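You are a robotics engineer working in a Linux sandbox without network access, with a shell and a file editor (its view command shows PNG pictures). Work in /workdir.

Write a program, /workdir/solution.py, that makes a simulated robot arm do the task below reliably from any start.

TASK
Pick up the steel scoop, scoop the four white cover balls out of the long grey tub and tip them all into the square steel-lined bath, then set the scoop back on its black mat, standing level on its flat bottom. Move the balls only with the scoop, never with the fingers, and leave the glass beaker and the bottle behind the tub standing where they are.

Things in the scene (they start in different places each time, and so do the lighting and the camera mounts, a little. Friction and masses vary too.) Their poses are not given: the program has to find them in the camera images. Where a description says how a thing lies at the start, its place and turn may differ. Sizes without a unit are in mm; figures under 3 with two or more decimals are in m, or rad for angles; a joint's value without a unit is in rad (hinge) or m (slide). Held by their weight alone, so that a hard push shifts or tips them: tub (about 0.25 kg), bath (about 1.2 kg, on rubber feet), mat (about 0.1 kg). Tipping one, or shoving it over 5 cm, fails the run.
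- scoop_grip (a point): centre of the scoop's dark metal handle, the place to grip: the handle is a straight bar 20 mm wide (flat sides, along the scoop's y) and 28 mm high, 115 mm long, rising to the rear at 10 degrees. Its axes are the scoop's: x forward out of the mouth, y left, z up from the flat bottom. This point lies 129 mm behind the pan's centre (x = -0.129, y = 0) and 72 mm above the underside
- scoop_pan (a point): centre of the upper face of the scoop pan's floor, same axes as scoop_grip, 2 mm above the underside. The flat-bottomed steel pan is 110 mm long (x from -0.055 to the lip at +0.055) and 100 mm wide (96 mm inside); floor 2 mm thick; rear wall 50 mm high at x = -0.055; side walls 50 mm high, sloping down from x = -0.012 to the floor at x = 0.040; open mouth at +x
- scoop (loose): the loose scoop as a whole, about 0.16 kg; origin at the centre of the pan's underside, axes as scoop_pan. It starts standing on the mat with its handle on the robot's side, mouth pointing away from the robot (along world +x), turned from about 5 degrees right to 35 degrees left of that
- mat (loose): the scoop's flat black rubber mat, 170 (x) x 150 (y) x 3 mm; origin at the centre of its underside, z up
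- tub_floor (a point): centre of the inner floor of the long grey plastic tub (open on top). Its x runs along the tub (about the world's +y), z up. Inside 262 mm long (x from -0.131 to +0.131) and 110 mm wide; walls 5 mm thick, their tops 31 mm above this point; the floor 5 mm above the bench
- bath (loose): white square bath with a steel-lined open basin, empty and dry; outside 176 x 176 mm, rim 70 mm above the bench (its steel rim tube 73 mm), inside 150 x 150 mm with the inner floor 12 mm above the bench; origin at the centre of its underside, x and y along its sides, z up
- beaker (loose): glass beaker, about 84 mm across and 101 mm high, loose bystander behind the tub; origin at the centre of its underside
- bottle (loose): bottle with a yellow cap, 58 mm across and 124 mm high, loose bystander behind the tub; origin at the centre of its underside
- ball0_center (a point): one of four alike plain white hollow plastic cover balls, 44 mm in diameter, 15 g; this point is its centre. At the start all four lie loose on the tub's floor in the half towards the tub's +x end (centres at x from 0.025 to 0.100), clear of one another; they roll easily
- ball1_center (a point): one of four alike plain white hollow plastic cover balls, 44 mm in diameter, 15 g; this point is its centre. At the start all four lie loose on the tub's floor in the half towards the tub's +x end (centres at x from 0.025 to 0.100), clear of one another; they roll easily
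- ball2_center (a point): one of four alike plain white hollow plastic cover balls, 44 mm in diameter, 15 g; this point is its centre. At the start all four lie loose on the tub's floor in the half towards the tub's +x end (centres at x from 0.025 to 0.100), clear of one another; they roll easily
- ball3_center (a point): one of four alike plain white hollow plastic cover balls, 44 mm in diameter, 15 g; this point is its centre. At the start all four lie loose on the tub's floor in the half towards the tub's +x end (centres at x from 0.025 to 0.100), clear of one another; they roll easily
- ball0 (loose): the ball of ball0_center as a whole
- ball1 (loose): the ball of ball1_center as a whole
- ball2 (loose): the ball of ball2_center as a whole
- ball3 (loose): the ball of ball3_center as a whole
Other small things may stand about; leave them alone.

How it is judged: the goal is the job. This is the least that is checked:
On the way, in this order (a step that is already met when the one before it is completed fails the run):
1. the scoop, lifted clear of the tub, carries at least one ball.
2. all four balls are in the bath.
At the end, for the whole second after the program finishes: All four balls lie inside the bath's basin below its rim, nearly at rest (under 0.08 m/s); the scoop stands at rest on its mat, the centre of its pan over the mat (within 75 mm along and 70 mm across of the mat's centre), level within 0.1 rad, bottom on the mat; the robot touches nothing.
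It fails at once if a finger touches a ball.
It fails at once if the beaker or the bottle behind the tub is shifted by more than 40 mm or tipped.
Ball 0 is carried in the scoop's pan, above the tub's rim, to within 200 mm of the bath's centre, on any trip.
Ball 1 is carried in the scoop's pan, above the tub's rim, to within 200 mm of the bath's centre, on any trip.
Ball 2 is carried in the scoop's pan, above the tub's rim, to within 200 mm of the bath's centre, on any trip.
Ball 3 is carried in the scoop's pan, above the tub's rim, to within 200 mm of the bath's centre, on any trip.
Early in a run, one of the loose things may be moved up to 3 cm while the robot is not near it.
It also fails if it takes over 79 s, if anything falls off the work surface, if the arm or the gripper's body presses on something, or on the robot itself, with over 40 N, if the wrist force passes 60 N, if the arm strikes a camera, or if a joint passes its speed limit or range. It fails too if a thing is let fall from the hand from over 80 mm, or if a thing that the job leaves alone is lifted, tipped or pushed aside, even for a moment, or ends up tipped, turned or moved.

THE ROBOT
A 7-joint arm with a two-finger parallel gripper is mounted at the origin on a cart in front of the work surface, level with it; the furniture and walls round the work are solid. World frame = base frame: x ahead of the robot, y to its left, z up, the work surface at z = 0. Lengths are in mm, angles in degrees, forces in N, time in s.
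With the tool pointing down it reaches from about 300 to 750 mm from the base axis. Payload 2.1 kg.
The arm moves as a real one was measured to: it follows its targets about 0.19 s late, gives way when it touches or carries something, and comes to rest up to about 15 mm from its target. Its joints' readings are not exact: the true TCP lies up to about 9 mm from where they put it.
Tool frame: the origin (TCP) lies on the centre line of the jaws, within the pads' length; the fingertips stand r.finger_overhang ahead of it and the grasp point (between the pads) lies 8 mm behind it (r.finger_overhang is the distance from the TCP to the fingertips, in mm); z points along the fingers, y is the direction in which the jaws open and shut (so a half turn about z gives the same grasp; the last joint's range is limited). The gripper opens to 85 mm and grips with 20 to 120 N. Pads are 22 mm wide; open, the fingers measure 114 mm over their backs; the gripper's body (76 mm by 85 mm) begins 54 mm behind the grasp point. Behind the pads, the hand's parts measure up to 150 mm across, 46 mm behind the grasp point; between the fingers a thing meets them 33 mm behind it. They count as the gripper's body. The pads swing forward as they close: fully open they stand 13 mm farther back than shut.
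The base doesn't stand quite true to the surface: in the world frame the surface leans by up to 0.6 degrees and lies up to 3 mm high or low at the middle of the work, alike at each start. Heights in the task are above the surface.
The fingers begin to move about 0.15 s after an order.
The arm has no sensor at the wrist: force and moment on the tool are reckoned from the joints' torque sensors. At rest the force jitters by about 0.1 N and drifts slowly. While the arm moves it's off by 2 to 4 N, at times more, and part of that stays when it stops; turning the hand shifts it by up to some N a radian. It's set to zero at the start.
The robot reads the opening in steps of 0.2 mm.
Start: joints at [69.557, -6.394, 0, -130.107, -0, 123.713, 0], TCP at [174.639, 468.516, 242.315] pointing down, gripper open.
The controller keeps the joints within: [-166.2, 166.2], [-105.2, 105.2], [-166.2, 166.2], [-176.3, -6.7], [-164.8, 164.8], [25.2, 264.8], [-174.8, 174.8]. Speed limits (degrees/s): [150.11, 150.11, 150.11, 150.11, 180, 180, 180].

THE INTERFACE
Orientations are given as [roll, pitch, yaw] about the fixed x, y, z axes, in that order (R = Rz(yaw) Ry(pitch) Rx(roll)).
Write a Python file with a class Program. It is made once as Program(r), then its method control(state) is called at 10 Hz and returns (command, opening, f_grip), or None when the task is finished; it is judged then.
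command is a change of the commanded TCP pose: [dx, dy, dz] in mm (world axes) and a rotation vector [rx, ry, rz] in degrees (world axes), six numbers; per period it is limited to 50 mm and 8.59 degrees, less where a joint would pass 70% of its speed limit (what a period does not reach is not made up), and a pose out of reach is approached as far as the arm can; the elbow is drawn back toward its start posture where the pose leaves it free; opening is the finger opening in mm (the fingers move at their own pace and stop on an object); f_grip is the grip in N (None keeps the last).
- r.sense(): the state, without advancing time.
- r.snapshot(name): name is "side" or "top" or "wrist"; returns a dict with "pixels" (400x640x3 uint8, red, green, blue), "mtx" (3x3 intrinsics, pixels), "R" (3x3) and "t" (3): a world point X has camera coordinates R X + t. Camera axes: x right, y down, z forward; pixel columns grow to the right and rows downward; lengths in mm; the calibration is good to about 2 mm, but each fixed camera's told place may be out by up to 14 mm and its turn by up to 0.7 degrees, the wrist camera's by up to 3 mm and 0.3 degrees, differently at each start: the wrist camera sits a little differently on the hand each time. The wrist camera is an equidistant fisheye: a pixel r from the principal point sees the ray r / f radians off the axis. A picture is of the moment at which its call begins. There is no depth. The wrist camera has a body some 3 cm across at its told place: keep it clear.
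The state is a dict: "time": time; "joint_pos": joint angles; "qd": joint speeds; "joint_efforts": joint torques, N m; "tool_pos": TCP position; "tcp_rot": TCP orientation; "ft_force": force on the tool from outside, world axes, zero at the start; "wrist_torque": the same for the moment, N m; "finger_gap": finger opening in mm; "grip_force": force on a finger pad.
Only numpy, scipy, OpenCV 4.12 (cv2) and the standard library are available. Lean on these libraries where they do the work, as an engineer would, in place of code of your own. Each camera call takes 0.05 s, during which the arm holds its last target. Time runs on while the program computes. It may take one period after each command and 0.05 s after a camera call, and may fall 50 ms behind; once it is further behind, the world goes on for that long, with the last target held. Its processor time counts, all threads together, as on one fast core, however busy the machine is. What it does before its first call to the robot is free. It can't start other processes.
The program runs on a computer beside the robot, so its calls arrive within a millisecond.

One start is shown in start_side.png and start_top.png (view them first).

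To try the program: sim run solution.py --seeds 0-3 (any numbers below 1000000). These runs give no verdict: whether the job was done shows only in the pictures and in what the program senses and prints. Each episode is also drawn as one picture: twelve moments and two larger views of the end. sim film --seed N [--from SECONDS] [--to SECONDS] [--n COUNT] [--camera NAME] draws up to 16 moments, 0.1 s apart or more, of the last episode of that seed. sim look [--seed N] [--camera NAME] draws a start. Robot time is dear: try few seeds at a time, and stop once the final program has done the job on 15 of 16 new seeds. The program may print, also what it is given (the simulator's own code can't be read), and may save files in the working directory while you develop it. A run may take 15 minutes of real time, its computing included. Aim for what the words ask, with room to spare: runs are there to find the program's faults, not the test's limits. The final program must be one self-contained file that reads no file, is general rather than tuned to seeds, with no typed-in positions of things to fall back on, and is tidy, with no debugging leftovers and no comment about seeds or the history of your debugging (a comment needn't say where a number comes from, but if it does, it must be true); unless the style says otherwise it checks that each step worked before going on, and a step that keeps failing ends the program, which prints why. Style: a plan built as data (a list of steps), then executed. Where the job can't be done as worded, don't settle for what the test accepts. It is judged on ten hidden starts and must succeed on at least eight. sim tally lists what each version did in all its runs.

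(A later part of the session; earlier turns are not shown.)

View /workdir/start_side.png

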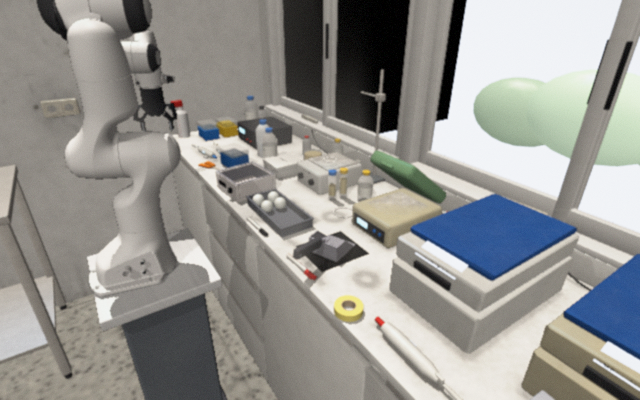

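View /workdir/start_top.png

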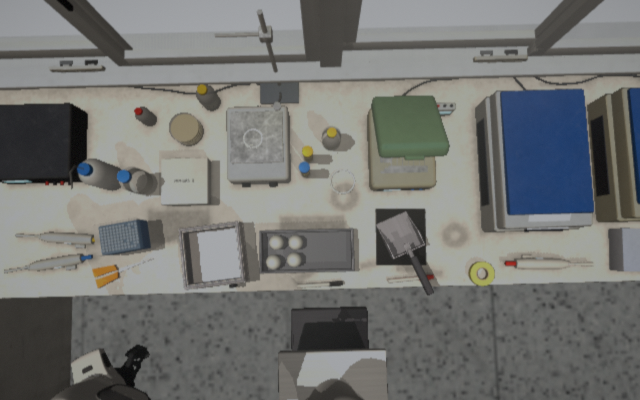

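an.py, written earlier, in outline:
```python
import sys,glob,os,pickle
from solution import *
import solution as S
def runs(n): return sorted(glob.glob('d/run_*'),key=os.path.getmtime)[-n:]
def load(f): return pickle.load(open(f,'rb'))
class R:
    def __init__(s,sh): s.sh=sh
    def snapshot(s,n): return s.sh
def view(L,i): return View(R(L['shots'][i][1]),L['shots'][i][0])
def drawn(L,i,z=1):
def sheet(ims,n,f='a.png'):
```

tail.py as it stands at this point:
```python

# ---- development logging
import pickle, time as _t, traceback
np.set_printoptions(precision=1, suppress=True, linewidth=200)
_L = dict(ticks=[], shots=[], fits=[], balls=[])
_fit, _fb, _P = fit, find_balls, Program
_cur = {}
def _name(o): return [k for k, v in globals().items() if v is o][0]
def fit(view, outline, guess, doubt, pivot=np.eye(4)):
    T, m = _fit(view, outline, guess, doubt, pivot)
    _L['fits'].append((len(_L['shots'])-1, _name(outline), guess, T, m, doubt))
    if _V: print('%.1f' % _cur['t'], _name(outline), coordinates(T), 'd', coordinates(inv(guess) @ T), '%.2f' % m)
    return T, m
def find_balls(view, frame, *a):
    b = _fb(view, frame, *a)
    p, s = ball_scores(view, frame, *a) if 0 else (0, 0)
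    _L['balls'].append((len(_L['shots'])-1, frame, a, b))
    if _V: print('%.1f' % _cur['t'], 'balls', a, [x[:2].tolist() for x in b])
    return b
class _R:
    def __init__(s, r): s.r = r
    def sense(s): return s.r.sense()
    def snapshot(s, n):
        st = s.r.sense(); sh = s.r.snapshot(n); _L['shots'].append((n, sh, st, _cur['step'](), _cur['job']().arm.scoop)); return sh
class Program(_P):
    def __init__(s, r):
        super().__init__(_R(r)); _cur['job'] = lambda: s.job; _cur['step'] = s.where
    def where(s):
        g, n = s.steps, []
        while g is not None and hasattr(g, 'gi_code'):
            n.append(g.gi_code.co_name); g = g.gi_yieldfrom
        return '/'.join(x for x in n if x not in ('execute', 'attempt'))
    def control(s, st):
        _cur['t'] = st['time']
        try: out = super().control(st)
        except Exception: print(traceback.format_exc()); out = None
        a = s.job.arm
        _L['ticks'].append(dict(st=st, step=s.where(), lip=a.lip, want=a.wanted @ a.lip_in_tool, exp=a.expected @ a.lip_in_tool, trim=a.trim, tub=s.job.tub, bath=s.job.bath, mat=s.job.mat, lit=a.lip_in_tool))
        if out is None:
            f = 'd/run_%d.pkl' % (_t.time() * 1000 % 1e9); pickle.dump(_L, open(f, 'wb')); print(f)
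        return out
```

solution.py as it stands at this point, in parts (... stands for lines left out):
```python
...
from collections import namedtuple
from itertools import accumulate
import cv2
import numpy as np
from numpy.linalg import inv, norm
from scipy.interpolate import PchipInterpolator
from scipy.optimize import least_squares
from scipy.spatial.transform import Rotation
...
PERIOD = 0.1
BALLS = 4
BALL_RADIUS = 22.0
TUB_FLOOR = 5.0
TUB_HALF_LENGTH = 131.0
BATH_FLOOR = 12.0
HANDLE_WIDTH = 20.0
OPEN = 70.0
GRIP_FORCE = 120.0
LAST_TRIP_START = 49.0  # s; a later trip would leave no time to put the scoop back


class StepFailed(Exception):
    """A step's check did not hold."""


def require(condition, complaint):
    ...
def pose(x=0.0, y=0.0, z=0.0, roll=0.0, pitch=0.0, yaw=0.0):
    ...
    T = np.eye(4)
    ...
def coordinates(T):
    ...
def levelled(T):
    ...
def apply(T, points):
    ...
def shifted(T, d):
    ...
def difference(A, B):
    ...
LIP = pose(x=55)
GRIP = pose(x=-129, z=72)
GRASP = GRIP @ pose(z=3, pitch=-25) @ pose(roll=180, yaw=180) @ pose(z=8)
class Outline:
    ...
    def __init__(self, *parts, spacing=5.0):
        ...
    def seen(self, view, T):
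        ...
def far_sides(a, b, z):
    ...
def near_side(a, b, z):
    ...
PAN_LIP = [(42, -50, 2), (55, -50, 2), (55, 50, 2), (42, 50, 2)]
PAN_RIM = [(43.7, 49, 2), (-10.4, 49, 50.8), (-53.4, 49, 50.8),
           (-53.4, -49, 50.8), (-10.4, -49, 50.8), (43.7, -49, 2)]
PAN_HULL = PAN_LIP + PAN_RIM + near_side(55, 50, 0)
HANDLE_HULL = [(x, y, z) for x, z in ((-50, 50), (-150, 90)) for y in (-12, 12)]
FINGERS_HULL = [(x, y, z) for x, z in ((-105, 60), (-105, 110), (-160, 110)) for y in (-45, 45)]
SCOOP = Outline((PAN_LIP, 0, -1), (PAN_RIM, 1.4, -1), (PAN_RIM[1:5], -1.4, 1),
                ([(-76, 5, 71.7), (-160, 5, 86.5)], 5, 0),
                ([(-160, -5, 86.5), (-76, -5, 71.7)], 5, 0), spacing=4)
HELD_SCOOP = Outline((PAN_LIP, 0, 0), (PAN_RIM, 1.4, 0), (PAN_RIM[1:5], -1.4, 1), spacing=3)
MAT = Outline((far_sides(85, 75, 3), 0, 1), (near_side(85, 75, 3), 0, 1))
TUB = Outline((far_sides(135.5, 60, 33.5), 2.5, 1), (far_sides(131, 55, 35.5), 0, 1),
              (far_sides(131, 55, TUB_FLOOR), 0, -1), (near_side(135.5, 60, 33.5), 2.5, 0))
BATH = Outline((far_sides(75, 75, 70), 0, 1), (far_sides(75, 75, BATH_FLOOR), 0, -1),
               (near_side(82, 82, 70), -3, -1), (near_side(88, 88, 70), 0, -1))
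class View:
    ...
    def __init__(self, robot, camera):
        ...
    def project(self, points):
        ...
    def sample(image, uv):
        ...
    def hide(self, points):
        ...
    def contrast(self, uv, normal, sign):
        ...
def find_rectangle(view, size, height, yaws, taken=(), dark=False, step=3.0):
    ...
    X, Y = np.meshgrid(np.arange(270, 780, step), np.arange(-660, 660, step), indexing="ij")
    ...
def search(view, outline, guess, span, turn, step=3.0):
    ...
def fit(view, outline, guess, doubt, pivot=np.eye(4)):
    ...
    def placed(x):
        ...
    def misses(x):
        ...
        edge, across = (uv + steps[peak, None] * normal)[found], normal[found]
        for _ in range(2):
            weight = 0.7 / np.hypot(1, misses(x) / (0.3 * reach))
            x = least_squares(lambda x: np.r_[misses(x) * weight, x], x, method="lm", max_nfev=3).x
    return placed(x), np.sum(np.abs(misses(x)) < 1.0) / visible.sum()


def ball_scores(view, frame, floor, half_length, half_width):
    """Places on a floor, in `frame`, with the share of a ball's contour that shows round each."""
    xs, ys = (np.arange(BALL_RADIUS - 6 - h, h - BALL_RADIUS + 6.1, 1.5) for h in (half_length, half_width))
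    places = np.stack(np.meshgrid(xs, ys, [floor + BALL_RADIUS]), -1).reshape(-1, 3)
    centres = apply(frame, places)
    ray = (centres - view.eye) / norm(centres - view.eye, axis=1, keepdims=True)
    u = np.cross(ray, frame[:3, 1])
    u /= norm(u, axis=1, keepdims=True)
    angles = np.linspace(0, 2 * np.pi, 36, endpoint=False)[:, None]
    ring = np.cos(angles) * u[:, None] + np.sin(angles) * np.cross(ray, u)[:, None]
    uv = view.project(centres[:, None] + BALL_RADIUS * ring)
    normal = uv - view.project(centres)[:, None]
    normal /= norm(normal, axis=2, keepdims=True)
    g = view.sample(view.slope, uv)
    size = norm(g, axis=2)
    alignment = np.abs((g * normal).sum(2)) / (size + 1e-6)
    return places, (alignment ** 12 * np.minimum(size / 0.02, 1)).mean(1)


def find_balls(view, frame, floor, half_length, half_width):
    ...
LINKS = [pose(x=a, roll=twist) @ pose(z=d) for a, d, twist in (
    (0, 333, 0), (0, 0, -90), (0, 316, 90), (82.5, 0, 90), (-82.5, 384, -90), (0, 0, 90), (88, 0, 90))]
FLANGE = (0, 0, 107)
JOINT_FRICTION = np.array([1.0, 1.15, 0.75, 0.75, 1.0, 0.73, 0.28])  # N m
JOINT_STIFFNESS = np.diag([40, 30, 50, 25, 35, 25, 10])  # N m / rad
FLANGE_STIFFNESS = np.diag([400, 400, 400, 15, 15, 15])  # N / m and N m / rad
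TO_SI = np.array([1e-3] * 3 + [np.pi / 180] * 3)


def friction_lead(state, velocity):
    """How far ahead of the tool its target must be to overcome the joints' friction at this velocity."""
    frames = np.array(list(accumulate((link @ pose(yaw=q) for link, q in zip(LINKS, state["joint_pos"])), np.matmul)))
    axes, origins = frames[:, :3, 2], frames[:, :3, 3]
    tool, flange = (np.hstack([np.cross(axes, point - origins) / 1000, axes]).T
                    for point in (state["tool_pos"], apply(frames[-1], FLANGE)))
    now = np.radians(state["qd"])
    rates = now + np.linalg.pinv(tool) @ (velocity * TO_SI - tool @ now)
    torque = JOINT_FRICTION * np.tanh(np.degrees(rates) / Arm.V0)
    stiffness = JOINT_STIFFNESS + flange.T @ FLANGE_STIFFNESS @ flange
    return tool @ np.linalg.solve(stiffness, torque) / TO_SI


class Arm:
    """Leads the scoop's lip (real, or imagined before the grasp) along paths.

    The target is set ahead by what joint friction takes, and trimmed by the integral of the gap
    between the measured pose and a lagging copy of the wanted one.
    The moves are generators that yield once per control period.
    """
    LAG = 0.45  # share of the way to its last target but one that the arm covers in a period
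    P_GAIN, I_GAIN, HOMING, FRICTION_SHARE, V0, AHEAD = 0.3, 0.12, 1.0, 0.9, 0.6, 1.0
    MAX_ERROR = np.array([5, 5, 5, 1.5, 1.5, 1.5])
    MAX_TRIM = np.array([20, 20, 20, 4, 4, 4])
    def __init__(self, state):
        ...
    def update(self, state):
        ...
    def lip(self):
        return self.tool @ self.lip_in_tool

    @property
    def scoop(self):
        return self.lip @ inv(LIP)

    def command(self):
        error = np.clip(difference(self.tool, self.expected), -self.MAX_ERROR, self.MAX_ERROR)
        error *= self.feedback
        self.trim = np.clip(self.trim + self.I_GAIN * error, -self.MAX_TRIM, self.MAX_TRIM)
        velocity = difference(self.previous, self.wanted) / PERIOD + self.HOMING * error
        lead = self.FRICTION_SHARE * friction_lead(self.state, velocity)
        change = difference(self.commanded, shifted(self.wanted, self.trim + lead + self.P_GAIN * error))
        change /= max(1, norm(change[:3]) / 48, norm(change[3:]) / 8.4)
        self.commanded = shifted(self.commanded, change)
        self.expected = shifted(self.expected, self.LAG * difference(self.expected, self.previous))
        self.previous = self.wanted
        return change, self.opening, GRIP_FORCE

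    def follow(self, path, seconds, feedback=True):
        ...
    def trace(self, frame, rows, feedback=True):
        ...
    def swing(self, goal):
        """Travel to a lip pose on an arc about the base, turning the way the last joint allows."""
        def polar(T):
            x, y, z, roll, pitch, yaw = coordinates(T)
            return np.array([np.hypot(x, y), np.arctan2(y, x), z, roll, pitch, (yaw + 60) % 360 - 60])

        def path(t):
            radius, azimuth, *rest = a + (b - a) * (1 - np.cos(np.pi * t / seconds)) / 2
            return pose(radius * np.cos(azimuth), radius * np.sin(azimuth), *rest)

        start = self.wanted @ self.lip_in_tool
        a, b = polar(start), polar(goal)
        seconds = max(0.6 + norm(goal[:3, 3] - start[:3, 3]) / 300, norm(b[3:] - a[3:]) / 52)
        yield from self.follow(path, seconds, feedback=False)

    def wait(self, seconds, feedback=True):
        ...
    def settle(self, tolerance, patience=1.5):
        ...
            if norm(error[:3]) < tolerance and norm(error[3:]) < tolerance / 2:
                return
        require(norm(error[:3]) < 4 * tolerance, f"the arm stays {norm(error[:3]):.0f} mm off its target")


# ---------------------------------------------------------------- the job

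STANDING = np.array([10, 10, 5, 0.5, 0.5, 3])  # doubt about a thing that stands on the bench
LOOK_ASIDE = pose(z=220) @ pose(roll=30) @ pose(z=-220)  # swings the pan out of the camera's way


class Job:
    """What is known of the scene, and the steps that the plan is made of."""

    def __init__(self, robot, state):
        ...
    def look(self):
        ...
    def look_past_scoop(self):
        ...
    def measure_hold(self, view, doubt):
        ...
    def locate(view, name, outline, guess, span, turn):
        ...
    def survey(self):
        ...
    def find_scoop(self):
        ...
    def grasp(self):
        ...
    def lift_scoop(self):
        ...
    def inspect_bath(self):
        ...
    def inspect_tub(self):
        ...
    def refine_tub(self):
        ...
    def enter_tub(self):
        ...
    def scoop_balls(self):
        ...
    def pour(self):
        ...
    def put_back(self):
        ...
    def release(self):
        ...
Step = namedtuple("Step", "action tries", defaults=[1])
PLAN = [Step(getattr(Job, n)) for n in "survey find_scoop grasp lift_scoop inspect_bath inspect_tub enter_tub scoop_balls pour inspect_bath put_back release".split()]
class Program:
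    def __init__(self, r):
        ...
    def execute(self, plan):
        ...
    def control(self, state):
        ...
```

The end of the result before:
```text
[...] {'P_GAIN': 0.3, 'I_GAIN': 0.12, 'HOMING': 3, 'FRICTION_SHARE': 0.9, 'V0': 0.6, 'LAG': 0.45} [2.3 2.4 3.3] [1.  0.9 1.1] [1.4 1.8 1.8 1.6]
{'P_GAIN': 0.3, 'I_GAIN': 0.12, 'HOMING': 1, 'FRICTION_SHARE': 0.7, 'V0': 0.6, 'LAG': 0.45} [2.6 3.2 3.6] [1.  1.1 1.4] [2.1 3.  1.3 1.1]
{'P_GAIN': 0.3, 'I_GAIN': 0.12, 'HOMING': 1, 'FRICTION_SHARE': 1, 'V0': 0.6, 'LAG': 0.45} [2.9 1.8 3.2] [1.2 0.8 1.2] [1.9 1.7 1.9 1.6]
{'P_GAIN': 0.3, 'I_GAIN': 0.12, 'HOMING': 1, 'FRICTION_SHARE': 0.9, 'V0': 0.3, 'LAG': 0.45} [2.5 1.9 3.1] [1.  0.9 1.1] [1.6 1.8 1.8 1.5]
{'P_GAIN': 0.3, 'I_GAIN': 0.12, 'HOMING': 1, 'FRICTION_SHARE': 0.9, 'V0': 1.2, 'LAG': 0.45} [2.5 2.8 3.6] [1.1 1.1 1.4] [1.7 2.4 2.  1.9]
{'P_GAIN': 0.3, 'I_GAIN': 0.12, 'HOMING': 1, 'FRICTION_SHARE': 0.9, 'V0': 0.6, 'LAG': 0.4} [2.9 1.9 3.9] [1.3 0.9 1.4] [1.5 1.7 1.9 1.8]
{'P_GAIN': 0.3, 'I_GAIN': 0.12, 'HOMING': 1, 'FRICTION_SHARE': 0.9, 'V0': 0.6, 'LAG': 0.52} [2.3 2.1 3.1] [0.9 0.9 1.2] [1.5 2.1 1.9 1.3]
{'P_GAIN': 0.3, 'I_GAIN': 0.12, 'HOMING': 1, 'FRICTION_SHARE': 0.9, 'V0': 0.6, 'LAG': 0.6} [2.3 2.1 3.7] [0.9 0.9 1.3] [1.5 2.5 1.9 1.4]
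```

```bash
cd /workdir; python3 - <<'E'
s=open('solution.py').read()
s=s.replace("""    LAG = 0.45  # share of the way to its last target but one that the arm covers in a period
    P_GAIN, I_GAIN, HOMING, FRICTION_SHARE, V0, AHEAD = 0.3, 0.12, 1.0, 0.9, 0.6, 1.0
""","""    LAG = 0.5  # share of the way to its last target but one that the arm covers in a period
    P_GAIN, I_GAIN = 0.4, 0.15
    HOMING = 1.5  # 1/s; an error also counts as a wish to move, which frees stuck joints
""").replace("self.FRICTION_SHARE * friction_lead","friction_lead").replace("JOINT_FRICTION * np.tanh(np.degrees(rates) / Arm.V0)","0.9 * JOINT_FRICTION * np.tanh(np.degrees(rates) / 0.4)")
s=s.replace("""    frames = np.array(list(accumulate((link @ pose(yaw=q) for link, q in zip(LINKS, state["joint_pos"])), np.matmul)))
""","""    turns = (link @ pose(yaw=q) for link, q in zip(LINKS, state["joint_pos"]))
    frames = np.array(list(accumulate(turns, np.matmul)))
""")
a=s.index('STANDING = ')
s=s[:a]+'''# Spreads of a guess along and about x, y, z.
STANDING = np.array([10, 10, 5, 0.5, 0.5, 3])  # a thing on the bench
NUDGED = np.array([5, 5, 2, 1, 1, 2])  # the scoop after the fingers have closed on it
SEATING = np.array([0.5, 1.5, 0.5, 0.3, 2, 0.7])  # the scoop as its weight comes on the fingers
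SLIPPING = np.array([0.3, 0.3, 0.3, 0.2, 1.5, 0.3])  # the held scoop, which can turn between the pads
KNOWN = np.array([0.5, 2, 1.5, 0.2, 0.1, 0.3])  # the tub, seen again from close by

PAN = (2.0, 55, 48)  # floor height, half length and half width of the places where balls lie
TUB_INSIDE = (TUB_FLOOR, TUB_HALF_LENGTH, 55)
BASIN = (BATH_FLOOR, 75, 75)

LOOK_ASIDE = pose(z=220) @ pose(roll=32) @ pose(z=-220)  # swings the pan out of the camera's way
TRAVEL_HEIGHT = 140.0
CARRY_PITCH = -12.0
STROKE_SPEED = 42.0  # mm/s
STROKE_END = TUB_HALF_LENGTH - 9  # the end wall holds the balls while the lip passes under them

# Paths of the lip, as rows of (seconds, x, z, pitch) in the frame of the tub or of the bath.
TIP_BACK_AND_LIFT = [(0.9, STROKE_END, TUB_FLOOR + 4, 0), (0.9, STROKE_END - 2, TUB_FLOOR + 28, -11),
                     (1.3, STROKE_END - 15, 125, CARRY_PITCH)]
POUR = [(0.9, -20, 87, 0), (0.9, -20, 76, 9), (0.8, -20, 69, 20), (0.6, -20, 69, 20), (0.9, -20, 120, 16)]


def stroke_pitch(x):
    """The pan's pitch with its lip at x in the tub: steep enough to clear the near wall, then flatter."""
    over_wall = np.degrees(np.arctan2(39, x + TUB_HALF_LENGTH))
    return max(np.interp(x, [0, STROKE_END], [15, 6]), over_wall if x < 0 else 0)


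class Job:
    """What is known of the scene, and the steps that the plan is made of (generators, like the moves)."""

    def __init__(self, robot, state):
        self.robot = robot
        self.arm = Arm(state)
        self.mat = self.tub = self.bath = None
        self.scoop = None  # where it stands, or stood, on the mat
        self.holding = False
        self.entry = None  # x in the tub at which the lip goes down
        self.carried = self.in_bath = 0

    def look(self):
        self.arm.update(self.robot.sense())
        return View(self.robot, "wrist")

    def look_past_scoop(self, doubt=SLIPPING):
        """A wrist picture with the held scoop masked; checks the hold and renews its pose on the way."""
        view = self.look()
        self.check_fingers()
        scoop, match = fit(view, HELD_SCOOP, self.arm.scoop, doubt, GRIP)
        if match < 0.6:
            guesses = (self.arm.scoop @ GRIP @ pose(pitch=slip) @ inv(GRIP) for slip in range(-9, 10, 3))
            scoop, match = max((fit(view, HELD_SCOOP, g, doubt, GRIP) for g in guesses), key=lambda f: f[1])
        require(match > 0.35, "the scoop is not seen where the hand should hold it")
        self.arm.hold(scoop)
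        for hull in (PAN_HULL, HANDLE_HULL, FINGERS_HULL):
            view.hide(apply(scoop, hull))
        return view

    def check_fingers(self):
        gap = self.arm.state["finger_gap"]
        require(abs(gap - HANDLE_WIDTH) < 4, f"the fingers are {gap:.0f} mm apart, not on the handle")

    def balls_in_pan(self):
        return len(find_balls(self.look(), self.arm.scoop, *PAN))

    def all_delivered(self):
        return self.in_bath == BALLS and self.carried >= BALLS

    def survey(self):
        yield
        view = View(self.robot, "top")
        self.mat = find_rectangle(view, (170, 150), 3, range(-18, 19, 3), dark=True)
        require(self.mat is not None, "the top camera does not find the mat")
        self.tub = find_rectangle(view, (272, 120), 36, range(72, 133, 3), [self.mat])
        require(self.tub is not None, "the top camera does not find the tub")
        self.bath = find_rectangle(view, (170, 170), 70, range(72, 109, 3), [self.mat, self.tub])
        require(self.bath is not None, "the top camera does not find the bath")

    def find_scoop(self):
        yield from self.arm.swing(pose(*self.mat[:2, 3], TRAVEL_HEIGHT, yaw=15) @ LIP)
        view = self.look()
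        self.mat = locate(view, "mat", MAT, self.mat, 66, 6)
        self.scoop = locate(view, "scoop", SCOOP, pose(*self.mat[:3, 3], yaw=15) @ pose(z=5), 51, 28)

    def grasp(self):
        if self.arm.opening != OPEN:
            self.arm.opening = OPEN
            yield from self.arm.wait(0.8, feedback=False)
        yield from self.arm.trace(self.scoop @ LIP, [(1.1, 0, 55, 0)])
        yield from self.arm.settle(4)
        self.scoop = locate(self.look(), "scoop", SCOOP, self.scoop, 33, 4)
        yield from self.arm.trace(self.scoop @ LIP, [(0.5, 0, 35, 0), (0.8, 0, 0, 0)])
        yield from self.arm.settle(2)
        self.arm.opening = 0.0
        yield from self.arm.wait(0.9, feedback=False)
        self.check_fingers()
        self.scoop = locate(self.look(), "scoop", SCOOP, self.scoop, 9, 2, NUDGED)
        self.arm.hold(self.scoop)
        self.holding = True

    def lift_scoop(self):
        yield from self.arm.trace(self.scoop @ LIP, [(1.3, 0, TRAVEL_HEIGHT, 0)])
        self.look_past_scoop(SEATING)

    def inspect_bath(self):
        yield from self.arm.swing(levelled(self.bath) @ pose(x=-25, z=140, pitch=8) @ LOOK_ASIDE @ LIP)
        view = self.look_past_scoop()
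        self.bath = locate(view, "bath", BATH, self.bath, 66, 6)
        self.in_bath = len(find_balls(view, self.bath, *BASIN))

    def inspect_tub(self):
        yield from self.arm.swing(levelled(self.tub) @ pose(x=-15, z=125) @ LOOK_ASIDE @ LIP)
        view = self.look_past_scoop()
        self.tub = locate(view, "tub", TUB, self.tub, 66, 6)
        balls = find_balls(view, self.tub, *TUB_INSIDE)
        if not balls and self.in_bath == BALLS:
            self.carried = BALLS
            return
        require(balls, f"no ball is seen in the tub, and only {self.in_bath} in the bath")
        self.entry = min(min(ball[0] for ball in balls) - BALL_RADIUS - 20, 20)
        require(self.entry > -105, "a ball lies too near the tub's rear wall to get the lip behind it")

    def enter_tub(self):
        x, pitch = self.entry, stroke_pitch(self.entry)
        yield from self.arm.trace(self.tub, [(1.3, x, 105, pitch - 3), (0.9, x, 48, pitch)])
        yield from self.arm.settle(2)
        tub, match = fit(self.look_past_scoop(), TUB, self.tub, KNOWN)
        require(match > 0.3, "the tub is not seen beside the pan")
        self.tub = tub

    def scoop_balls(self):
        xs = np.linspace(self.entry + 12, STROKE_END, 6)
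        seconds = (xs[1] - xs[0]) / STROKE_SPEED * np.array([1, 1, 1, 1, 1, 1.6])
        stroke = [(t, x, TUB_FLOOR, stroke_pitch(x)) for t, x in zip(seconds, xs)]
        yield from self.arm.trace(self.tub, [(1.0, self.entry, 14, stroke_pitch(self.entry))] + stroke)
        yield from self.arm.wait(0.3)
        self.look()
        yield from self.arm.trace(self.tub, TIP_BACK_AND_LIFT)
        yield from self.arm.wait(0.3)
        self.look_past_scoop()
        count = self.balls_in_pan()
        require(count, "the scoop came up empty")
        self.carried += count

    def pour(self):
        yield from self.arm.swing(self.bath @ pose(x=-20, z=125, pitch=CARRY_PITCH))
        yield from self.arm.settle(4)
        self.look()
        yield from self.arm.trace(self.bath, POUR)
        require(not self.balls_in_pan(), "a ball stays in the pan")

    def put_back(self):
        place = self.scoop.copy()
        place[:2, 3] = self.mat[:2, 3]
        yield from self.arm.swing(place @ pose(z=TRAVEL_HEIGHT) @ LIP)
        self.look_past_scoop()
        yield from self.arm.trace(place @ LIP, [(1.4, 0, 12, 0), (0.9, 0, -0.5, 0)])
        yield from self.arm.settle(2)
        self.scoop = place

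    def release(self):
        self.arm.opening = OPEN
        self.holding = False
        yield from self.arm.wait(0.7, feedback=False)
        require(self.arm.state["finger_gap"] > HANDLE_WIDTH + 20, "the fingers do not open")
        yield from self.arm.trace(self.scoop @ LIP, [(1.1, 0, 90, 0)])
        yield from self.arm.wait(0.3)
        scoop = locate(self.look(), "scoop", SCOOP, self.scoop, 15, 4)
        require(norm(scoop[:2, 3] - self.mat[:2, 3]) < 40, "the scoop stands off the mat's middle")
        require(abs(scoop[2, 3] - self.scoop[2, 3]) < 6, "the scoop does not stand flat on the mat")

    def rise(self):
        """Go straight up to the travel height, out of whatever the scoop is in."""
        x, y, z, roll, pitch, yaw = coordinates(self.arm.wanted @ self.arm.lip_in_tool)
        if z < TRAVEL_HEIGHT - 25:
            yield from self.arm.trace(pose(x, y, yaw=yaw), [(1.2, 0, TRAVEL_HEIGHT, pitch)])


# ---------------------------------------------------------------- the plan

Step = namedtuple("Step", "action tries", defaults=[1])
Repeat = namedtuple("Repeat", "steps until latest_start")  # a failed step starts the steps over

PLAN = [
    Step(Job.survey, tries=2),
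    Step(Job.find_scoop, tries=2),
    Step(Job.grasp, tries=3),
    Step(Job.lift_scoop),
    Step(Job.inspect_bath, tries=2),
    Repeat([
        Step(Job.rise),
        Step(Job.inspect_tub, tries=2),
        Step(Job.enter_tub),
        Step(Job.scoop_balls),
        Step(Job.pour, tries=2),
        Step(Job.inspect_bath, tries=2),
    ], until=Job.all_delivered, latest_start=48.0),
    Step(Job.put_back, tries=2),
    Step(Job.release),
]
GIVE_UP = [Step(Job.rise), Step(Job.put_back), Step(Job.release)]  # run if the plan fails with the scoop in hand


class Program:
    def __init__(self, r):
        self.robot = r
        self.job = self.steps = None

    def attempt(self, step):
        for left in reversed(range(step.tries)):
            try:
                return (yield from step.action(self.job))
            except StepFailed as failure:
                if not left:
                    raise StepFailed(f"{step.action.__name__}: {failure}") from None

    def repeat(self, loop):
        failures = 0
        while not loop.until(self.job):
            require(self.job.arm.state["time"] < loop.latest_start,
                    f"no time for another trip, with {self.job.in_bath} balls seen in the bath")
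            try:
                for step in loop.steps:
                    if not loop.until(self.job):
                        yield from self.attempt(step)
            except StepFailed as failure:
                failures += 1
                require(failures < 2, str(failure))
                print(f"Trying again after {failure}")

    def execute(self, plan):
        try:
            for item in plan:
                yield from self.repeat(item) if isinstance(item, Repeat) else self.attempt(item)
        except StepFailed as failure:
            print(f"Stopping: {failure}")
            if self.job.holding and plan is not GIVE_UP:
                yield from self.execute(GIVE_UP)

    def control(self, state):
        if self.job is None:
            self.job = Job(self.robot, state)
            self.steps = self.execute(PLAN)
        self.job.arm.update(state)
        for _ in self.steps:
            return self.job.arm.command()
        return None
'''
s=s.replace('''def ball_scores(''','''def locate(view, name, outline, guess, span, turn, doubt=None):
    """The pose of a standing thing that lies within `span` and `turn` of the guess."""
    found, match = fit(view, outline, search(view, outline, guess, span, turn), STANDING if doubt is None else doubt)
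    require(match > 0.45, f"the wrist camera does not find the {name}")
    return found


def ball_scores(''')
s=s.replace('''    def command(self):''','''    def hold(self, scoop):
        """Take note that the scoop now has this pose, and moves with the hand."""
        self.lip_in_tool = inv(self.tool) @ scoop @ LIP

    def command(self):''')
s=s.replace("""        yield from self.follow(path, seconds, feedback=False)
""","""        yield from self.follow(path, seconds, feedback=False)
        yield from self.wait(0.4)
""")
s=s.replace("LAST_TRIP_START = 49.0  # s; a later trip would leave no time to put the scoop back\n","")
open('solution.py','w').write(s)
E
sed -i "s/('execute', 'attempt')/('execute', 'attempt', 'repeat')/" tail.py
cat > touch.py <<'E'
def touch(self):
    p=stroke_pitch(self.entry)
    yield from self.arm.trace(self.tub,[(1,self.entry,12,p),(2.5,self.entry,-3,p)])
    yield from self.arm.wait(.4)
    self.look_past_scoop()
    yield from self.arm.trace(self.tub,[(1,self.entry,48,p)])
    self.look_past_scoop()
PLAN=PLAN[:4]+[Step(Job.inspect_tub),Step(Job.enter_tub),Step(touch)]
E
(cat solution.py touch.py; echo "_V=1"; cat tail.py) > exp.py; sim run exp.py --seeds 1-3
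python3 -c "
from an import *
for f in runs(3): print(f);ticks(load(f),'touch','tub',2)"
```

```text
seed 1: ran (22.96 s, 1.11 s of it while the program computed)
  peaks (forces smoothed over 0.04 s; joint_speed as a share of its limit): {'wrist_N': 8.79, 'joint_speed': 0.35}
  printed:
    5.7 MAT [ 482.7 -208.9   -2.7   -0.     0.2    0.6] d [-0.3  1.1 -2.7 -0.   0.2  0.6] 0.95
    5.7 SCOOP [ 478.9 -202.     2.9   -0.2    0.2   13.8] d [-0.5  1.1  0.6 -0.2  0.2  0.8] 0.83
    7.4 SCOOP [ 478.3 -200.9    1.9   -0.3    0.4   14. ] d [ 2.6  0.5 -1.  -0.1  0.1  0.2] 0.89
    9.7 SCOOP [ 477.2 -200.3    1.    -0.4    0.7   14.1] d [-0.9  0.8 -0.9 -0.1  0.3  0.1] 0.86
    11.1 HELD_SCOOP [ 477.  -197.5  134.2   -0.6    0.4   14.3] d [-0.2  0.  -0.2 -0.   0.1  0.1] 0.83
    13.6 HELD_SCOOP [370.   27.8 157.3  31.6   0.7 116.2] d [-0.1  0.  -0.2  0.   0.  -0.1] 0.88
    13.6 TUB [478.2  63.   -0.9   0.5   0.4 118.4] d [ 3.5  0.1 -0.9  0.5  0.4 -0.6] 0.92
    13.6 balls (5.0, 131.0, 55) [[27.5, -28.5], [96.5, 28.5], [92.0, -24.0], [29.0, 30.0]]
    16.6 HELD_SCOOP [509.5   5.4  66.6   0.5  18.7 118.6] d [ 0.1  0.   0.1  0.  -0.  -0. ] 0.82
    16.6 TUB [478.4  63.7  -0.5   0.5   0.4 118.3] d [ 0.5 -0.4  0.4  0.   0.  -0. ] 0.95
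    20.6 HELD_SCOOP [510.4   5.7  20.9   0.4  18.  118.4] d [ 1.1  0.   2.1  0.  -0.9  0. ] 0.84
    21.6 HELD_SCOOP [510.5   4.   50.    0.5  19.8 118.7] d [-1.1  0.  -2.   0.   0.9 -0. ] 0.82
    d/run_214345855.pkl
seed 2: ran (23.47 s, 1.82 s of it while the program computed)
  peaks (forces smoothed over 0.04 s; joint_speed as a share of its limit): {'wrist_N': 7.71, 'joint_speed': 0.29}
  printed:
    6.3 MAT [ 481.1 -261.2   -5.    -0.1    0.2   -4.1] d [ 1.1 -0.1 -5.  -0.1  0.2 -1.1] 0.96
    6.3 SCOOP [ 479.7 -256.3    1.2   -0.1    0.2   14. ] d [-1.7 -0.7  1.1 -0.1  0.2 -1. ] 0.91
    8.1 SCOOP [ 478.8 -254.5    0.    -0.2    0.5   14.2] d [-1.1 -0.9 -1.1 -0.1  0.3  0.2] 0.92
    10.4 SCOOP [ 478.8 -254.2   -0.1   -0.2    0.6   14.5] d [ 0.1  0.3 -0.2 -0.1  0.2  0.3] 0.85
    11.8 HELD_SCOOP [ 478.2 -252.6  131.3   -0.6    0.7   14.4] d [-0.3 -0.3 -0.7 -0.1  0.3 -0.1] 0.74
    14.1 HELD_SCOOP [435.6  71.7 157.3  31.5   0.5  92.3] d [ 0.2  0.1 -0.1  0.   0.1  0.1] 0.67
    14.1 TUB [545.   59.8  -3.1   0.4   0.3  92.9] d [-0.2  1.  -3.1  0.4  0.3 -0.1] 0.69
    14.1 balls (5.0, 131.0, 55) [[110.0, 27.0], [108.5, -25.5], [51.5, -27.0], [41.0, 27.0]]
    17.1 HELD_SCOOP [547.7   6.9  62.1   0.4  16.7  93.1] d [ 0.1 -0.1  0.1  0.  -0.1 -0. ] 0.63
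    17.1 TUB [546.1  59.9  -2.    0.4   0.3  92.9] d [ 0.1 -1.   1.1  0.   0.  -0. ] 0.59
    21.1 HELD_SCOOP [550.3   7.6  17.4   0.2  16.   92.9] d [ 1.1  0.   2.1  0.  -0.9  0. ] 0.79
    22.1 HELD_SCOOP [549.    5.1  47.    0.5  17.8  93.2] d [-1.2 -0.  -2.   0.   0.9  0. ] 0.75
    d/run_214349250.pkl
seed 3: ran (23.27 s, 1.62 s of it while the program computed)
  peaks (forces smoothed over 0.04 s; joint_speed as a share of its limit): {'wrist_N': 9.71, 'joint_speed': 0.28}
  printed:
    6.1 MAT [ 473.1 -315.    -4.2   -0.1    0.3    0.3] d [ 2.1  0.  -4.2 -0.1  0.3  0.3] 0.96
    6.1 SCOOP [ 471.5 -312.8    1.9   -0.1    0.3   27.1] d [-1.8  0.   1.1 -0.1  0.3  0.1] 0.85
    7.9 SCOOP [ 471.  -311.6    0.9   -0.     0.7   27.3] d [ 0.1  1.3 -1.   0.1  0.4  0.3] 0.89
    10.2 SCOOP [ 471.6 -310.5    0.9   -0.     0.7   27.8] d [ 1.   0.7 -0.   0.  -0.   0.5] 0.86
    11.6 HELD_SCOOP [ 472.9 -309.6  131.5   -0.1    0.9   27.8] d [-0.2  0.  -0.5  0.1  0.2  0. ] 0.90
    13.9 HELD_SCOOP [382.3 -18.4 158.3  31.6   0.4 119.1] d [ 0.2  0.1  0.1  0.  -0.   0. ] 0.73
    13.9 TUB [478.   51.7  -1.7   0.1   0.6 119. ] d [ 4.2 -0.1 -1.7  0.1  0.6 -1. ] 0.95
    13.9 balls (5.0, 131.0, 55) [[89.0, -28.5], [32.0, 24.0], [30.5, -27.0], [92.0, 27.0]]
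    16.9 HELD_SCOOP [507.8  -4.2  65.    0.1  18.7 119.2] d [-0.1 -0.1 -0.3 -0.   0.1 -0. ] 0.65
    16.9 TUB [478.4  52.5  -0.6   0.    0.6 119. ] d [ 0.5 -0.7  1.1 -0.   0.  -0.1] 0.77
    20.9 HELD_SCOOP [509.1  -2.3  21.2  -0.   17.7 119. ] d [ 1.3  0.2  2.3  0.  -1.   0.1] 0.63
    21.9 HELD_SCOOP [509.8  -3.5  48.5  -0.   19.5 119.1] d [-1.1 -0.1 -2.1  0.   0.9 -0. ] 0.66
    d/run_214345141.pkl
seed 1 drawn, picture: /workdir/pics/film_15_1.png
seed 2 drawn, picture: /workdir/pics/film_15_2.png
seed 3 drawn, picture: /workdir/pics/film_15_3.png
3 run
d/run_214345141.pkl
16.9 trace/follow [-12.2   2.   47.8   0.1  18.1   0.2] err [ 0.   1.4  1.2  0.  -0.   0.2] trim [-0.8  0.   7.4  0.2 -0.3 -0.2] F [-0.4  2.8 -2.8]
17.2 trace/follow [-12.3   1.8  47.4   0.1  18.2   0.2] err [-0.2  1.2  2.7  0.   0.1  0.2] trim [-0.6  0.1  7.1  0.2 -0.4 -0.2] F [-0.6  2.  -2.6]
17.4 trace/follow [-11.9   1.2  44.   -0.1  18.2   0.1] err [ 0.2  0.7  5.1 -0.1  0.1  0. ] trim [-0.4  0.1  6.5  0.2 -0.3 -0.3] F [-0.5  2.  -1.5]
17.6 trace/follow [-11.5   1.4  35.2   0.   18.2  -0. ] err [ 0.4  1.1  5.  -0.   0.1 -0. ] trim [-0.1  0.1  6.2  0.2 -0.3 -0.2] F [-1.3  1.2 -2.5]
17.8 trace/follow [-11.3   0.8  24.7   0.1  18.1  -0.1] err [ 0.4  0.7  3.3  0.1  0.  -0.1] trim [ 0.3  0.1  6.4  0.2 -0.3 -0.2] F [-1.4  0.9 -2.7]
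18.0 trace/follow [-11.2   0.   16.2   0.1  18.1  -0.2] err [ 0.3 -0.   1.4  0.1 -0.  -0.2] trim [ 0.4  0.1  6.8  0.2 -0.3 -0.2] F [-1.6  1.7 -1.9]
18.2 trace/follow [-11.7  -0.2  12.    0.1  18.1  -0.1] err [-0.2 -0.2  0.7  0.1  0.  -0.1] trim [ 0.4  0.1  7.1  0.3 -0.4 -0.1] F [-2.5  1.3 -2.1]
18.4 trace/follow [-11.7  -0.7  11.   -0.   18.1  -0.2] err [-0.2 -0.7  2.1 -0.   0.  -0.2] trim [ 0.3  0.1  6.9  0.3 -0.4 -0.1] F [-3.1  0.9 -1.6]
18.6 trace/follow [-11.6  -0.3   8.9  -0.   18.1  -0.1] err [-0.1 -0.3  2.1 -0.   0.  -0.1] trim [ 0.3  0.1  6.6  0.3 -0.4 -0. ] F [-2.8  1.2 -2.3]
18.8 trace/follow [-11.6  -0.    6.2   0.1  18.1  -0.1] err [-0.1 -0.   1.1  0.1  0.  -0.1] trim [ 0.3  0.1  6.4  0.3 -0.4  0. ] F [-1.1  1.2 -2.5]
19.0 trace/follow [-11.6  -0.1   4.8   0.   18.1  -0.1] err [-0.1 -0.1  1.3  0.   0.  -0.1] trim [ 0.4  0.1  6.3  0.3 -0.4  0. ] F [-1.3  1.2 -1. ]
19.2 trace/follow [-11.7  -0.    4.7   0.   18.1  -0.1] err [-0.2 -0.   2.7  0.  -0.  -0.1] trim [ 0.4  0.2  5.8  0.3 -0.4  0.1] F [-1.7  1.2 -0.9]
19.4 trace/follow [-11.9  -0.1   4.3   0.   18.1  -0.1] err [-0.4 -0.1  3.6  0.   0.  -0.1] trim [ 0.3  0.3  5.   0.3 -0.4  0.1] F [-1.9  1.8  1. ]
19.6 trace/follow [-12.2  -0.1   3.9  -0.   18.1  -0.1] err [-0.7 -0.1  4.3 -0.  -0.  -0.1] trim [ 0.3  0.4  3.9  0.3 -0.4  0.1] F [-2.4  1.6  1.9]
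19.8 trace/follow [-12.4  -0.1   3.5  -0.   18.1  -0.1] err [-0.9 -0.1  4.8 -0.   0.  -0.1] trim [ 0.2  0.6  2.6  0.3 -0.4  0.1] F [-2.7  1.5  3.4]
20.0 trace/follow [-12.5  -0.2   3.3  -0.1  18.1  -0.1] err [-1.  -0.2  5.3 -0.1  0.  -0.1] trim [ 0.1  0.9  1.1  0.3 -0.4  0.1] F [-2.4  1.3  4.7]
20.2 trace/follow [-12.9  -0.2   2.9  -0.   18.1  -0.1] err [-1.4 -0.2  5.4 -0.   0.  -0.1] trim [-0.   1.2 -0.4  0.3 -0.3  0.2] F [-2.5  1.5  5.9]
20.4 trace/follow [-12.7  -0.3   2.8  -0.1  18.1  -0.1] err [-1.2 -0.3  5.7 -0.1  0.  -0.1] trim [-0.2  1.5 -1.9  0.3 -0.3  0.2] F [-2.6  2.3  6.4]
20.6 touch/wait [-13.   -0.3   2.5  -0.1  18.1  -0.1] err [-1.5 -0.3  5.4 -0.1  0.  -0.1] trim [-0.3  1.8 -3.4  0.3 -0.3  0.2] F [-2.9  1.8  6.8]
20.8 touch/wait [-13.   -0.3   2.3  -0.1  18.2  -0.1] err [-1.5 -0.3  5.3 -0.1  0.1 -0.1] trim [-0.5  2.2 -4.9  0.3 -0.3  0.2] F [-3.2  2.3  7.6]
21.0 trace/follow [-10.4  -0.3   4.7  -0.1  17.1  -0. ] err [-1.1 -0.5  4.4 -0.1 -0.  -0.1] trim [-0.7  2.5 -6.4  0.3 -0.2  0.3] F [-3.3  1.4  8.1]
21.2 trace/follow [-10.3  -0.3   5.   -0.   17.2   0. ] err [-0.7 -0.6 -1.3 -0.1 -0.1 -0. ] trim [-0.9  2.7 -7.4  0.3 -0.2  0.3] F [-2.9  2.2  7.2]
21.4 trace/follow [-8.7 -0.4  7.   0.  17.2  0.3] err [  1.4  -0.6 -10.6  -0.   -0.3   0.2] trim [-1.1  2.4 -6.7  0.3 -0.2  0.2] F [-3.1  1.7 -0.5]
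21.6 trace/follow [-8.8 -0.3 11.2  0.1 17.5  0.5] err [  1.9  -0.4 -19.7   0.1  -0.2   0.4] trim [-1.3  1.8 -5.2  0.3 -0.2  0.1] F [-1.7  2.3 -4.2]
21.8 trace/follow [-10.1   0.   25.4   0.   17.9   0.3] err [  1.1   0.  -16.4   0.   -0.1   0.3] trim [-1.5  1.4 -3.7  0.3 -0.3  0. ] F [-1.4  1.  -2.4]
d/run_214345855.pkl
16.6 trace/follow [-14.3   1.   49.4  -0.1  18.3   0.1] err [ 0.6  0.6  1.6 -0.1 -0.1  0.1] trim [-0.7  0.5  7.2  0.2 -0.4 -0.1] F [ 5.   3.  -0.6]
16.9 trace/follow [-14.5   0.7  49.2  -0.1  18.4   0.1] err [ 0.4  0.4  3.4 -0.1 -0.1  0.1] trim [-0.5  0.5  6.8  0.2 -0.4 -0.2] F [ 5.5  2.7 -0.4]
17.1 trace/follow [-14.3   0.8  45.2  -0.1  18.4   0. ] err [ 0.5  0.5  5.4 -0.2 -0.   0. ] trim [-0.4  0.5  6.2  0.2 -0.3 -0.2] F [ 4.6  2.7 -0. ]
17.3 trace/follow [-13.7   0.8  36.1  -0.1  18.4   0. ] err [ 1.   0.6  5.3 -0.1 -0.   0. ] trim [-0.1  0.3  5.9  0.1 -0.3 -0.2] F [ 4.7  2.7 -0.3]
17.5 trace/follow [-13.7   0.4  25.3  -0.   18.4  -0. ] err [ 0.9  0.4  3.6 -0.  -0.1 -0. ] trim [ 0.2  0.1  6.1  0.1 -0.3 -0.2] F [ 4.9  1.9 -0.1]
17.7 trace/follow [-14.    0.1  16.6   0.   18.4  -0.1] err [ 0.5  0.1  1.7 -0.  -0.1 -0.1] trim [ 0.3  0.1  6.5  0.1 -0.3 -0.2] F [ 5.2  2.8 -1.2]
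17.9 trace/follow [-14.5  -0.2  12.4   0.   18.4  -0.1] err [ 0.  -0.2  1.1  0.  -0.1 -0.1] trim [ 0.4  0.1  6.8  0.1 -0.3 -0.1] F [ 5.7  1.5 -0. ]
18.1 trace/follow [-14.5  -0.8  11.1  -0.   18.5  -0.1] err [-0.  -0.8  2.2 -0.  -0.  -0.1] trim [ 0.3  0.1  6.6  0.1 -0.3 -0.1] F [ 5.4  2.3 -0.3]
18.3 trace/follow [-14.3  -0.5   9.1  -0.   18.5  -0.1] err [ 0.2 -0.5  2.2 -0.  -0.  -0.1] trim [ 0.2  0.   6.3  0.  -0.3 -0.1] F [ 4.   2.3 -0.1]
18.5 trace/follow [-14.5  -0.2   6.4   0.   18.5  -0.2] err [ 0.  -0.2  1.3  0.  -0.  -0.2] trim [ 0.3  0.   6.1  0.  -0.3 -0. ] F [ 4.5  3.3 -0.3]
18.7 trace/follow [-14.5  -0.5   4.4   0.   18.5  -0.2] err [ 0.  -0.5  1.   0.  -0.  -0.2] trim [ 0.3  0.   6.   0.  -0.3  0. ] F [4.2 2.4 0.1]
18.9 trace/follow [-14.5  -0.5   4.2   0.   18.5  -0.2] err [ 0.  -0.5  2.2  0.  -0.  -0.2] trim [ 0.3  0.   5.7  0.  -0.3  0.1] F [4.1 2.5 0.6]
19.1 trace/follow [-14.7  -0.5   3.9   0.   18.5  -0.2] err [-0.2 -0.5  3.2  0.  -0.  -0.2] trim [ 0.2  0.   5.   0.  -0.3  0.1] F [3.5 2.8 1.3]
19.3 trace/follow [-14.9  -0.5   3.5  -0.   18.5  -0.1] err [-0.4 -0.5  3.9 -0.   0.  -0.1] trim [ 0.1  0.1  4.1  0.  -0.3  0.2] F [3.2 2.9 2.9]
19.5 trace/follow [-15.1  -0.5   3.2  -0.   18.5  -0.1] err [-0.6 -0.5  4.5 -0.   0.  -0.1] trim [-0.   0.2  2.9  0.  -0.3  0.2] F [2.8 2.6 3.8]
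19.7 trace/follow [-15.3  -0.6   2.9  -0.   18.5  -0.1] err [-0.8 -0.6  4.9 -0.   0.  -0.1] trim [-0.1  0.4  1.5  0.  -0.3  0.2] F [2.9 3.  5. ]
19.9 trace/follow [-15.5  -0.6   2.6  -0.1  18.6  -0.1] err [-1.  -0.6  5.1 -0.1  0.  -0.1] trim [-0.3  0.6  0.   0.  -0.3  0.3] F [2.3 3.5 5.7]
20.1 trace/follow [-15.7  -0.6   2.3  -0.1  18.6  -0.1] err [-1.2 -0.6  5.2 -0.1  0.1 -0.1] trim [-0.5  0.8 -1.5  0.  -0.2  0.3] F [2.3 3.7 6.7]
20.3 touch/wait [-15.8  -0.6   2.1  -0.1  18.6  -0.1] err [-1.3 -0.6  5.1 -0.1  0.1 -0.1] trim [-0.7  1.1 -3.   0.  -0.2  0.3] F [2.1 3.8 7.3]
20.5 touch/wait [-15.9  -0.6   1.9  -0.1  18.6  -0.1] err [-1.4 -0.6  4.9 -0.1  0.1 -0.1] trim [-1.   1.3 -4.5  0.1 -0.2  0.4] F [2.  3.5 7.8]
20.7 trace/follow [-14.   -0.6   4.2  -0.1  17.7  -0.1] err [-1.5 -0.6  4.1 -0.1  0.1 -0.1] trim [-1.2  1.6 -6.   0.1 -0.2  0.4] F [1.4 3.7 9.1]
20.9 trace/follow [-13.8  -0.7   4.4  -0.1  17.7  -0.1] err [-1.1 -0.7 -1.7 -0.1  0.  -0.1] trim [-1.5  1.9 -7.   0.1 -0.1  0.4] F [2.2 3.9 7.2]
21.1 trace/follow [-12.4  -0.7   6.4  -0.   17.8   0.2] err [  0.8  -0.7 -11.1  -0.   -0.1   0.2] trim [-1.7  1.7 -6.1  0.1 -0.1  0.4] F [3.2 2.9 0.3]
21.3 trace/follow [-12.    0.9  11.1   0.3  18.1   0.6] err [  1.8   0.9 -19.8   0.3  -0.1   0.6] trim [-1.9  1.2 -4.6  0.1 -0.1  0.2] F [ 5.   1.7 -2. ]
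21.5 trace/follow [-13.5   1.   26.4   0.1  18.4   0.4] err [  0.7   1.  -15.4   0.1  -0.    0.4] trim [-1.8  0.9 -3.1  0.2 -0.2  0.1] F [ 5.1  2.1 -2.1]
d/run_214349250.pkl
17.1 trace/follow [-0.5  1.6 48.4  0.  16.4  0.1] err [ 0.5  0.7  1.3  0.  -0.2  0.1] trim [ 0.3  0.3  8.4  0.3 -0.6 -0.2] F [ 0.1  2.3 -2.1]
17.4 trace/follow [-0.2  1.2 48.2 -0.  16.5  0.1] err [ 0.7  0.3  3.  -0.  -0.1  0.1] trim [ 0.3  0.2  8.1  0.2 -0.6 -0.2] F [ 0.1  2.7 -2.1]
17.6 trace/follow [-0.7  1.2 45.  -0.2 16.6  0. ] err [ 0.3  0.5  5.8 -0.2 -0.1  0. ] trim [ 0.4  0.1  7.5  0.2 -0.6 -0.2] F [ 0.1  2.2 -1.9]
17.8 trace/follow [-0.6  1.6 36.4 -0.1 16.7 -0. ] err [ 0.4  1.2  5.8 -0.1 -0.  -0. ] trim [ 0.7  0.   7.   0.2 -0.5 -0.2] F [ 0.5  2.6 -1.1]
18.0 trace/follow [-0.4  1.  25.2  0.  16.7 -0.1] err [ 0.6  0.8  3.7  0.  -0.  -0.1] trim [ 1.1 -0.1  7.1  0.2 -0.5 -0.2] F [ 0.2  1.4 -0.7]
18.2 trace/follow [-0.8  0.2 16.2  0.1 16.7 -0.2] err [ 0.2  0.1  1.4  0.1  0.  -0.2] trim [ 1.2 -0.2  7.5  0.2 -0.5 -0.2] F [ 0.6  1.2 -0.7]
18.4 trace/follow [-1.6 -0.3 12.1  0.1 16.7 -0.2] err [-0.6 -0.3  0.7  0.1  0.  -0.2] trim [ 1.2 -0.1  7.8  0.2 -0.6 -0.1] F [ 1.3  2.3 -0.5]
18.6 trace/follow [-1.6 -0.6 11.   0.  16.8 -0.1] err [-0.6 -0.6  2.1  0.   0.1 -0.1] trim [ 1.2  0.1  7.6  0.2 -0.6 -0.1] F [ 1.2  2.2 -0.9]
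18.8 trace/follow [-1.3 -0.1  8.9  0.  16.8 -0.1] err [-0.3 -0.1  2.   0.   0.1 -0.1] trim [ 1.2  0.1  7.2  0.3 -0.6 -0. ] F [ 0.9  2.1 -1.3]
19.0 trace/follow [-1.1 -0.   6.3  0.  16.7 -0.1] err [-0.1 -0.   1.2  0.   0.  -0.1] trim [ 1.2  0.1  7.   0.3 -0.6 -0. ] F [ 1.4  2.1 -1.2]
19.2 trace/follow [-1.5 -0.2  4.3  0.  16.7 -0.1] err [-0.5 -0.2  0.9  0.   0.  -0.1] trim [ 1.2  0.2  7.   0.3 -0.6  0. ] F [ 0.9  2.8 -0.4]
19.4 trace/follow [-1.3 -0.4  4.4 -0.  16.7 -0.1] err [-0.3 -0.4  2.5 -0.   0.  -0.1] trim [ 1.2  0.3  6.5  0.3 -0.6  0. ] F [ 0.7  2.4 -0.6]
19.6 trace/follow [-1.2 -0.9  3.9 -0.1 16.7 -0.1] err [-0.2 -0.9  3.2 -0.1  0.  -0.1] trim [ 1.   0.4  5.8  0.3 -0.6  0. ] F [0.8 2.8 0.5]
19.8 trace/follow [-1.4 -0.9  3.6 -0.1 16.7 -0. ] err [-0.4 -0.9  4.  -0.1  0.  -0. ] trim [ 0.8  0.4  4.8  0.3 -0.5  0. ] F [0.4 2.7 1.5]
20.0 trace/follow [-1.6 -0.8  3.1 -0.1 16.7 -0.1] err [-0.6 -0.8  4.4 -0.1  0.  -0.1] trim [ 0.6  0.6  3.6  0.3 -0.5  0.1] F [0.5 2.7 2.3]
20.2 trace/follow [-1.8 -0.9  2.9 -0.1 16.7 -0.1] err [-0.8 -0.9  4.9 -0.1  0.  -0.1] trim [ 0.5  0.8  2.3  0.3 -0.5  0.1] F [-0.1  3.4  3.2]
20.4 trace/follow [-2.  -0.9  2.6 -0.1 16.7 -0.1] err [-1.  -0.9  5.1 -0.1 -0.  -0.1] trim [ 0.3  1.1  0.9  0.3 -0.4  0.1] F [-0.6  3.6  3.9]
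20.6 trace/follow [-2.2 -0.9  2.3 -0.1 16.7 -0.1] err [-1.2 -0.9  5.1 -0.1 -0.  -0.1] trim [ 0.1  1.4 -0.6  0.3 -0.4  0.1] F [-1.   3.5  4.8]
20.8 touch/wait [-2.1 -1.   2.1 -0.2 16.7 -0.1] err [-1.1 -1.   5.  -0.2  0.  -0.1] trim [-0.   1.7 -2.1  0.3 -0.3  0.1] F [-0.9  3.3  5.5]
21.0 touch/wait [-1.5 -1.6  1.8 -0.2 16.7 -0.1] err [-0.5 -1.6  4.7 -0.2 -0.  -0.1] trim [-0.3  1.9 -3.5  0.3 -0.3  0.1] F [-1.5  3.4  6.7]
21.2 trace/follow [ 0.3 -1.4  4.1 -0.2 15.7 -0.1] err [-0.6 -1.5  3.9 -0.2 -0.  -0.1] trim [-0.6  2.1 -4.9  0.3 -0.2  0.2] F [-0.8  3.3  6.9]
21.4 trace/follow [ 0.5 -1.5  4.5 -0.2 15.8 -0. ] err [-0.2 -1.6 -1.7 -0.2 -0.1 -0.1] trim [-0.9  2.2 -5.8  0.3 -0.2  0.2] F [-0.6  3.   5.4]
21.6 trace/follow [ 1.8 -1.3  6.6 -0.2 15.9  0.1] err [  1.6  -1.4 -11.   -0.2  -0.2   0.1] trim [-1.3  2.  -4.9  0.2 -0.1  0.1] F [-0.5  1.4 -0.6]
21.8 trace/follow [ 2.   2.7 11.4  0.4 16.3  0.5] err [  2.3   2.7 -19.5   0.4  -0.1   0.5] trim [-1.2  1.4 -3.4  0.2 -0.2  0. ] F [-0.3  1.3 -3.2]
22.0 trace/follow [ 0.1  1.4 26.9  0.3 16.6  0.3] err [  0.8   1.4 -14.9   0.3  -0.    0.3] trim [-1.   1.1 -1.9  0.3 -0.3 -0. ] F [-1.1  1.2 -2.2]
```

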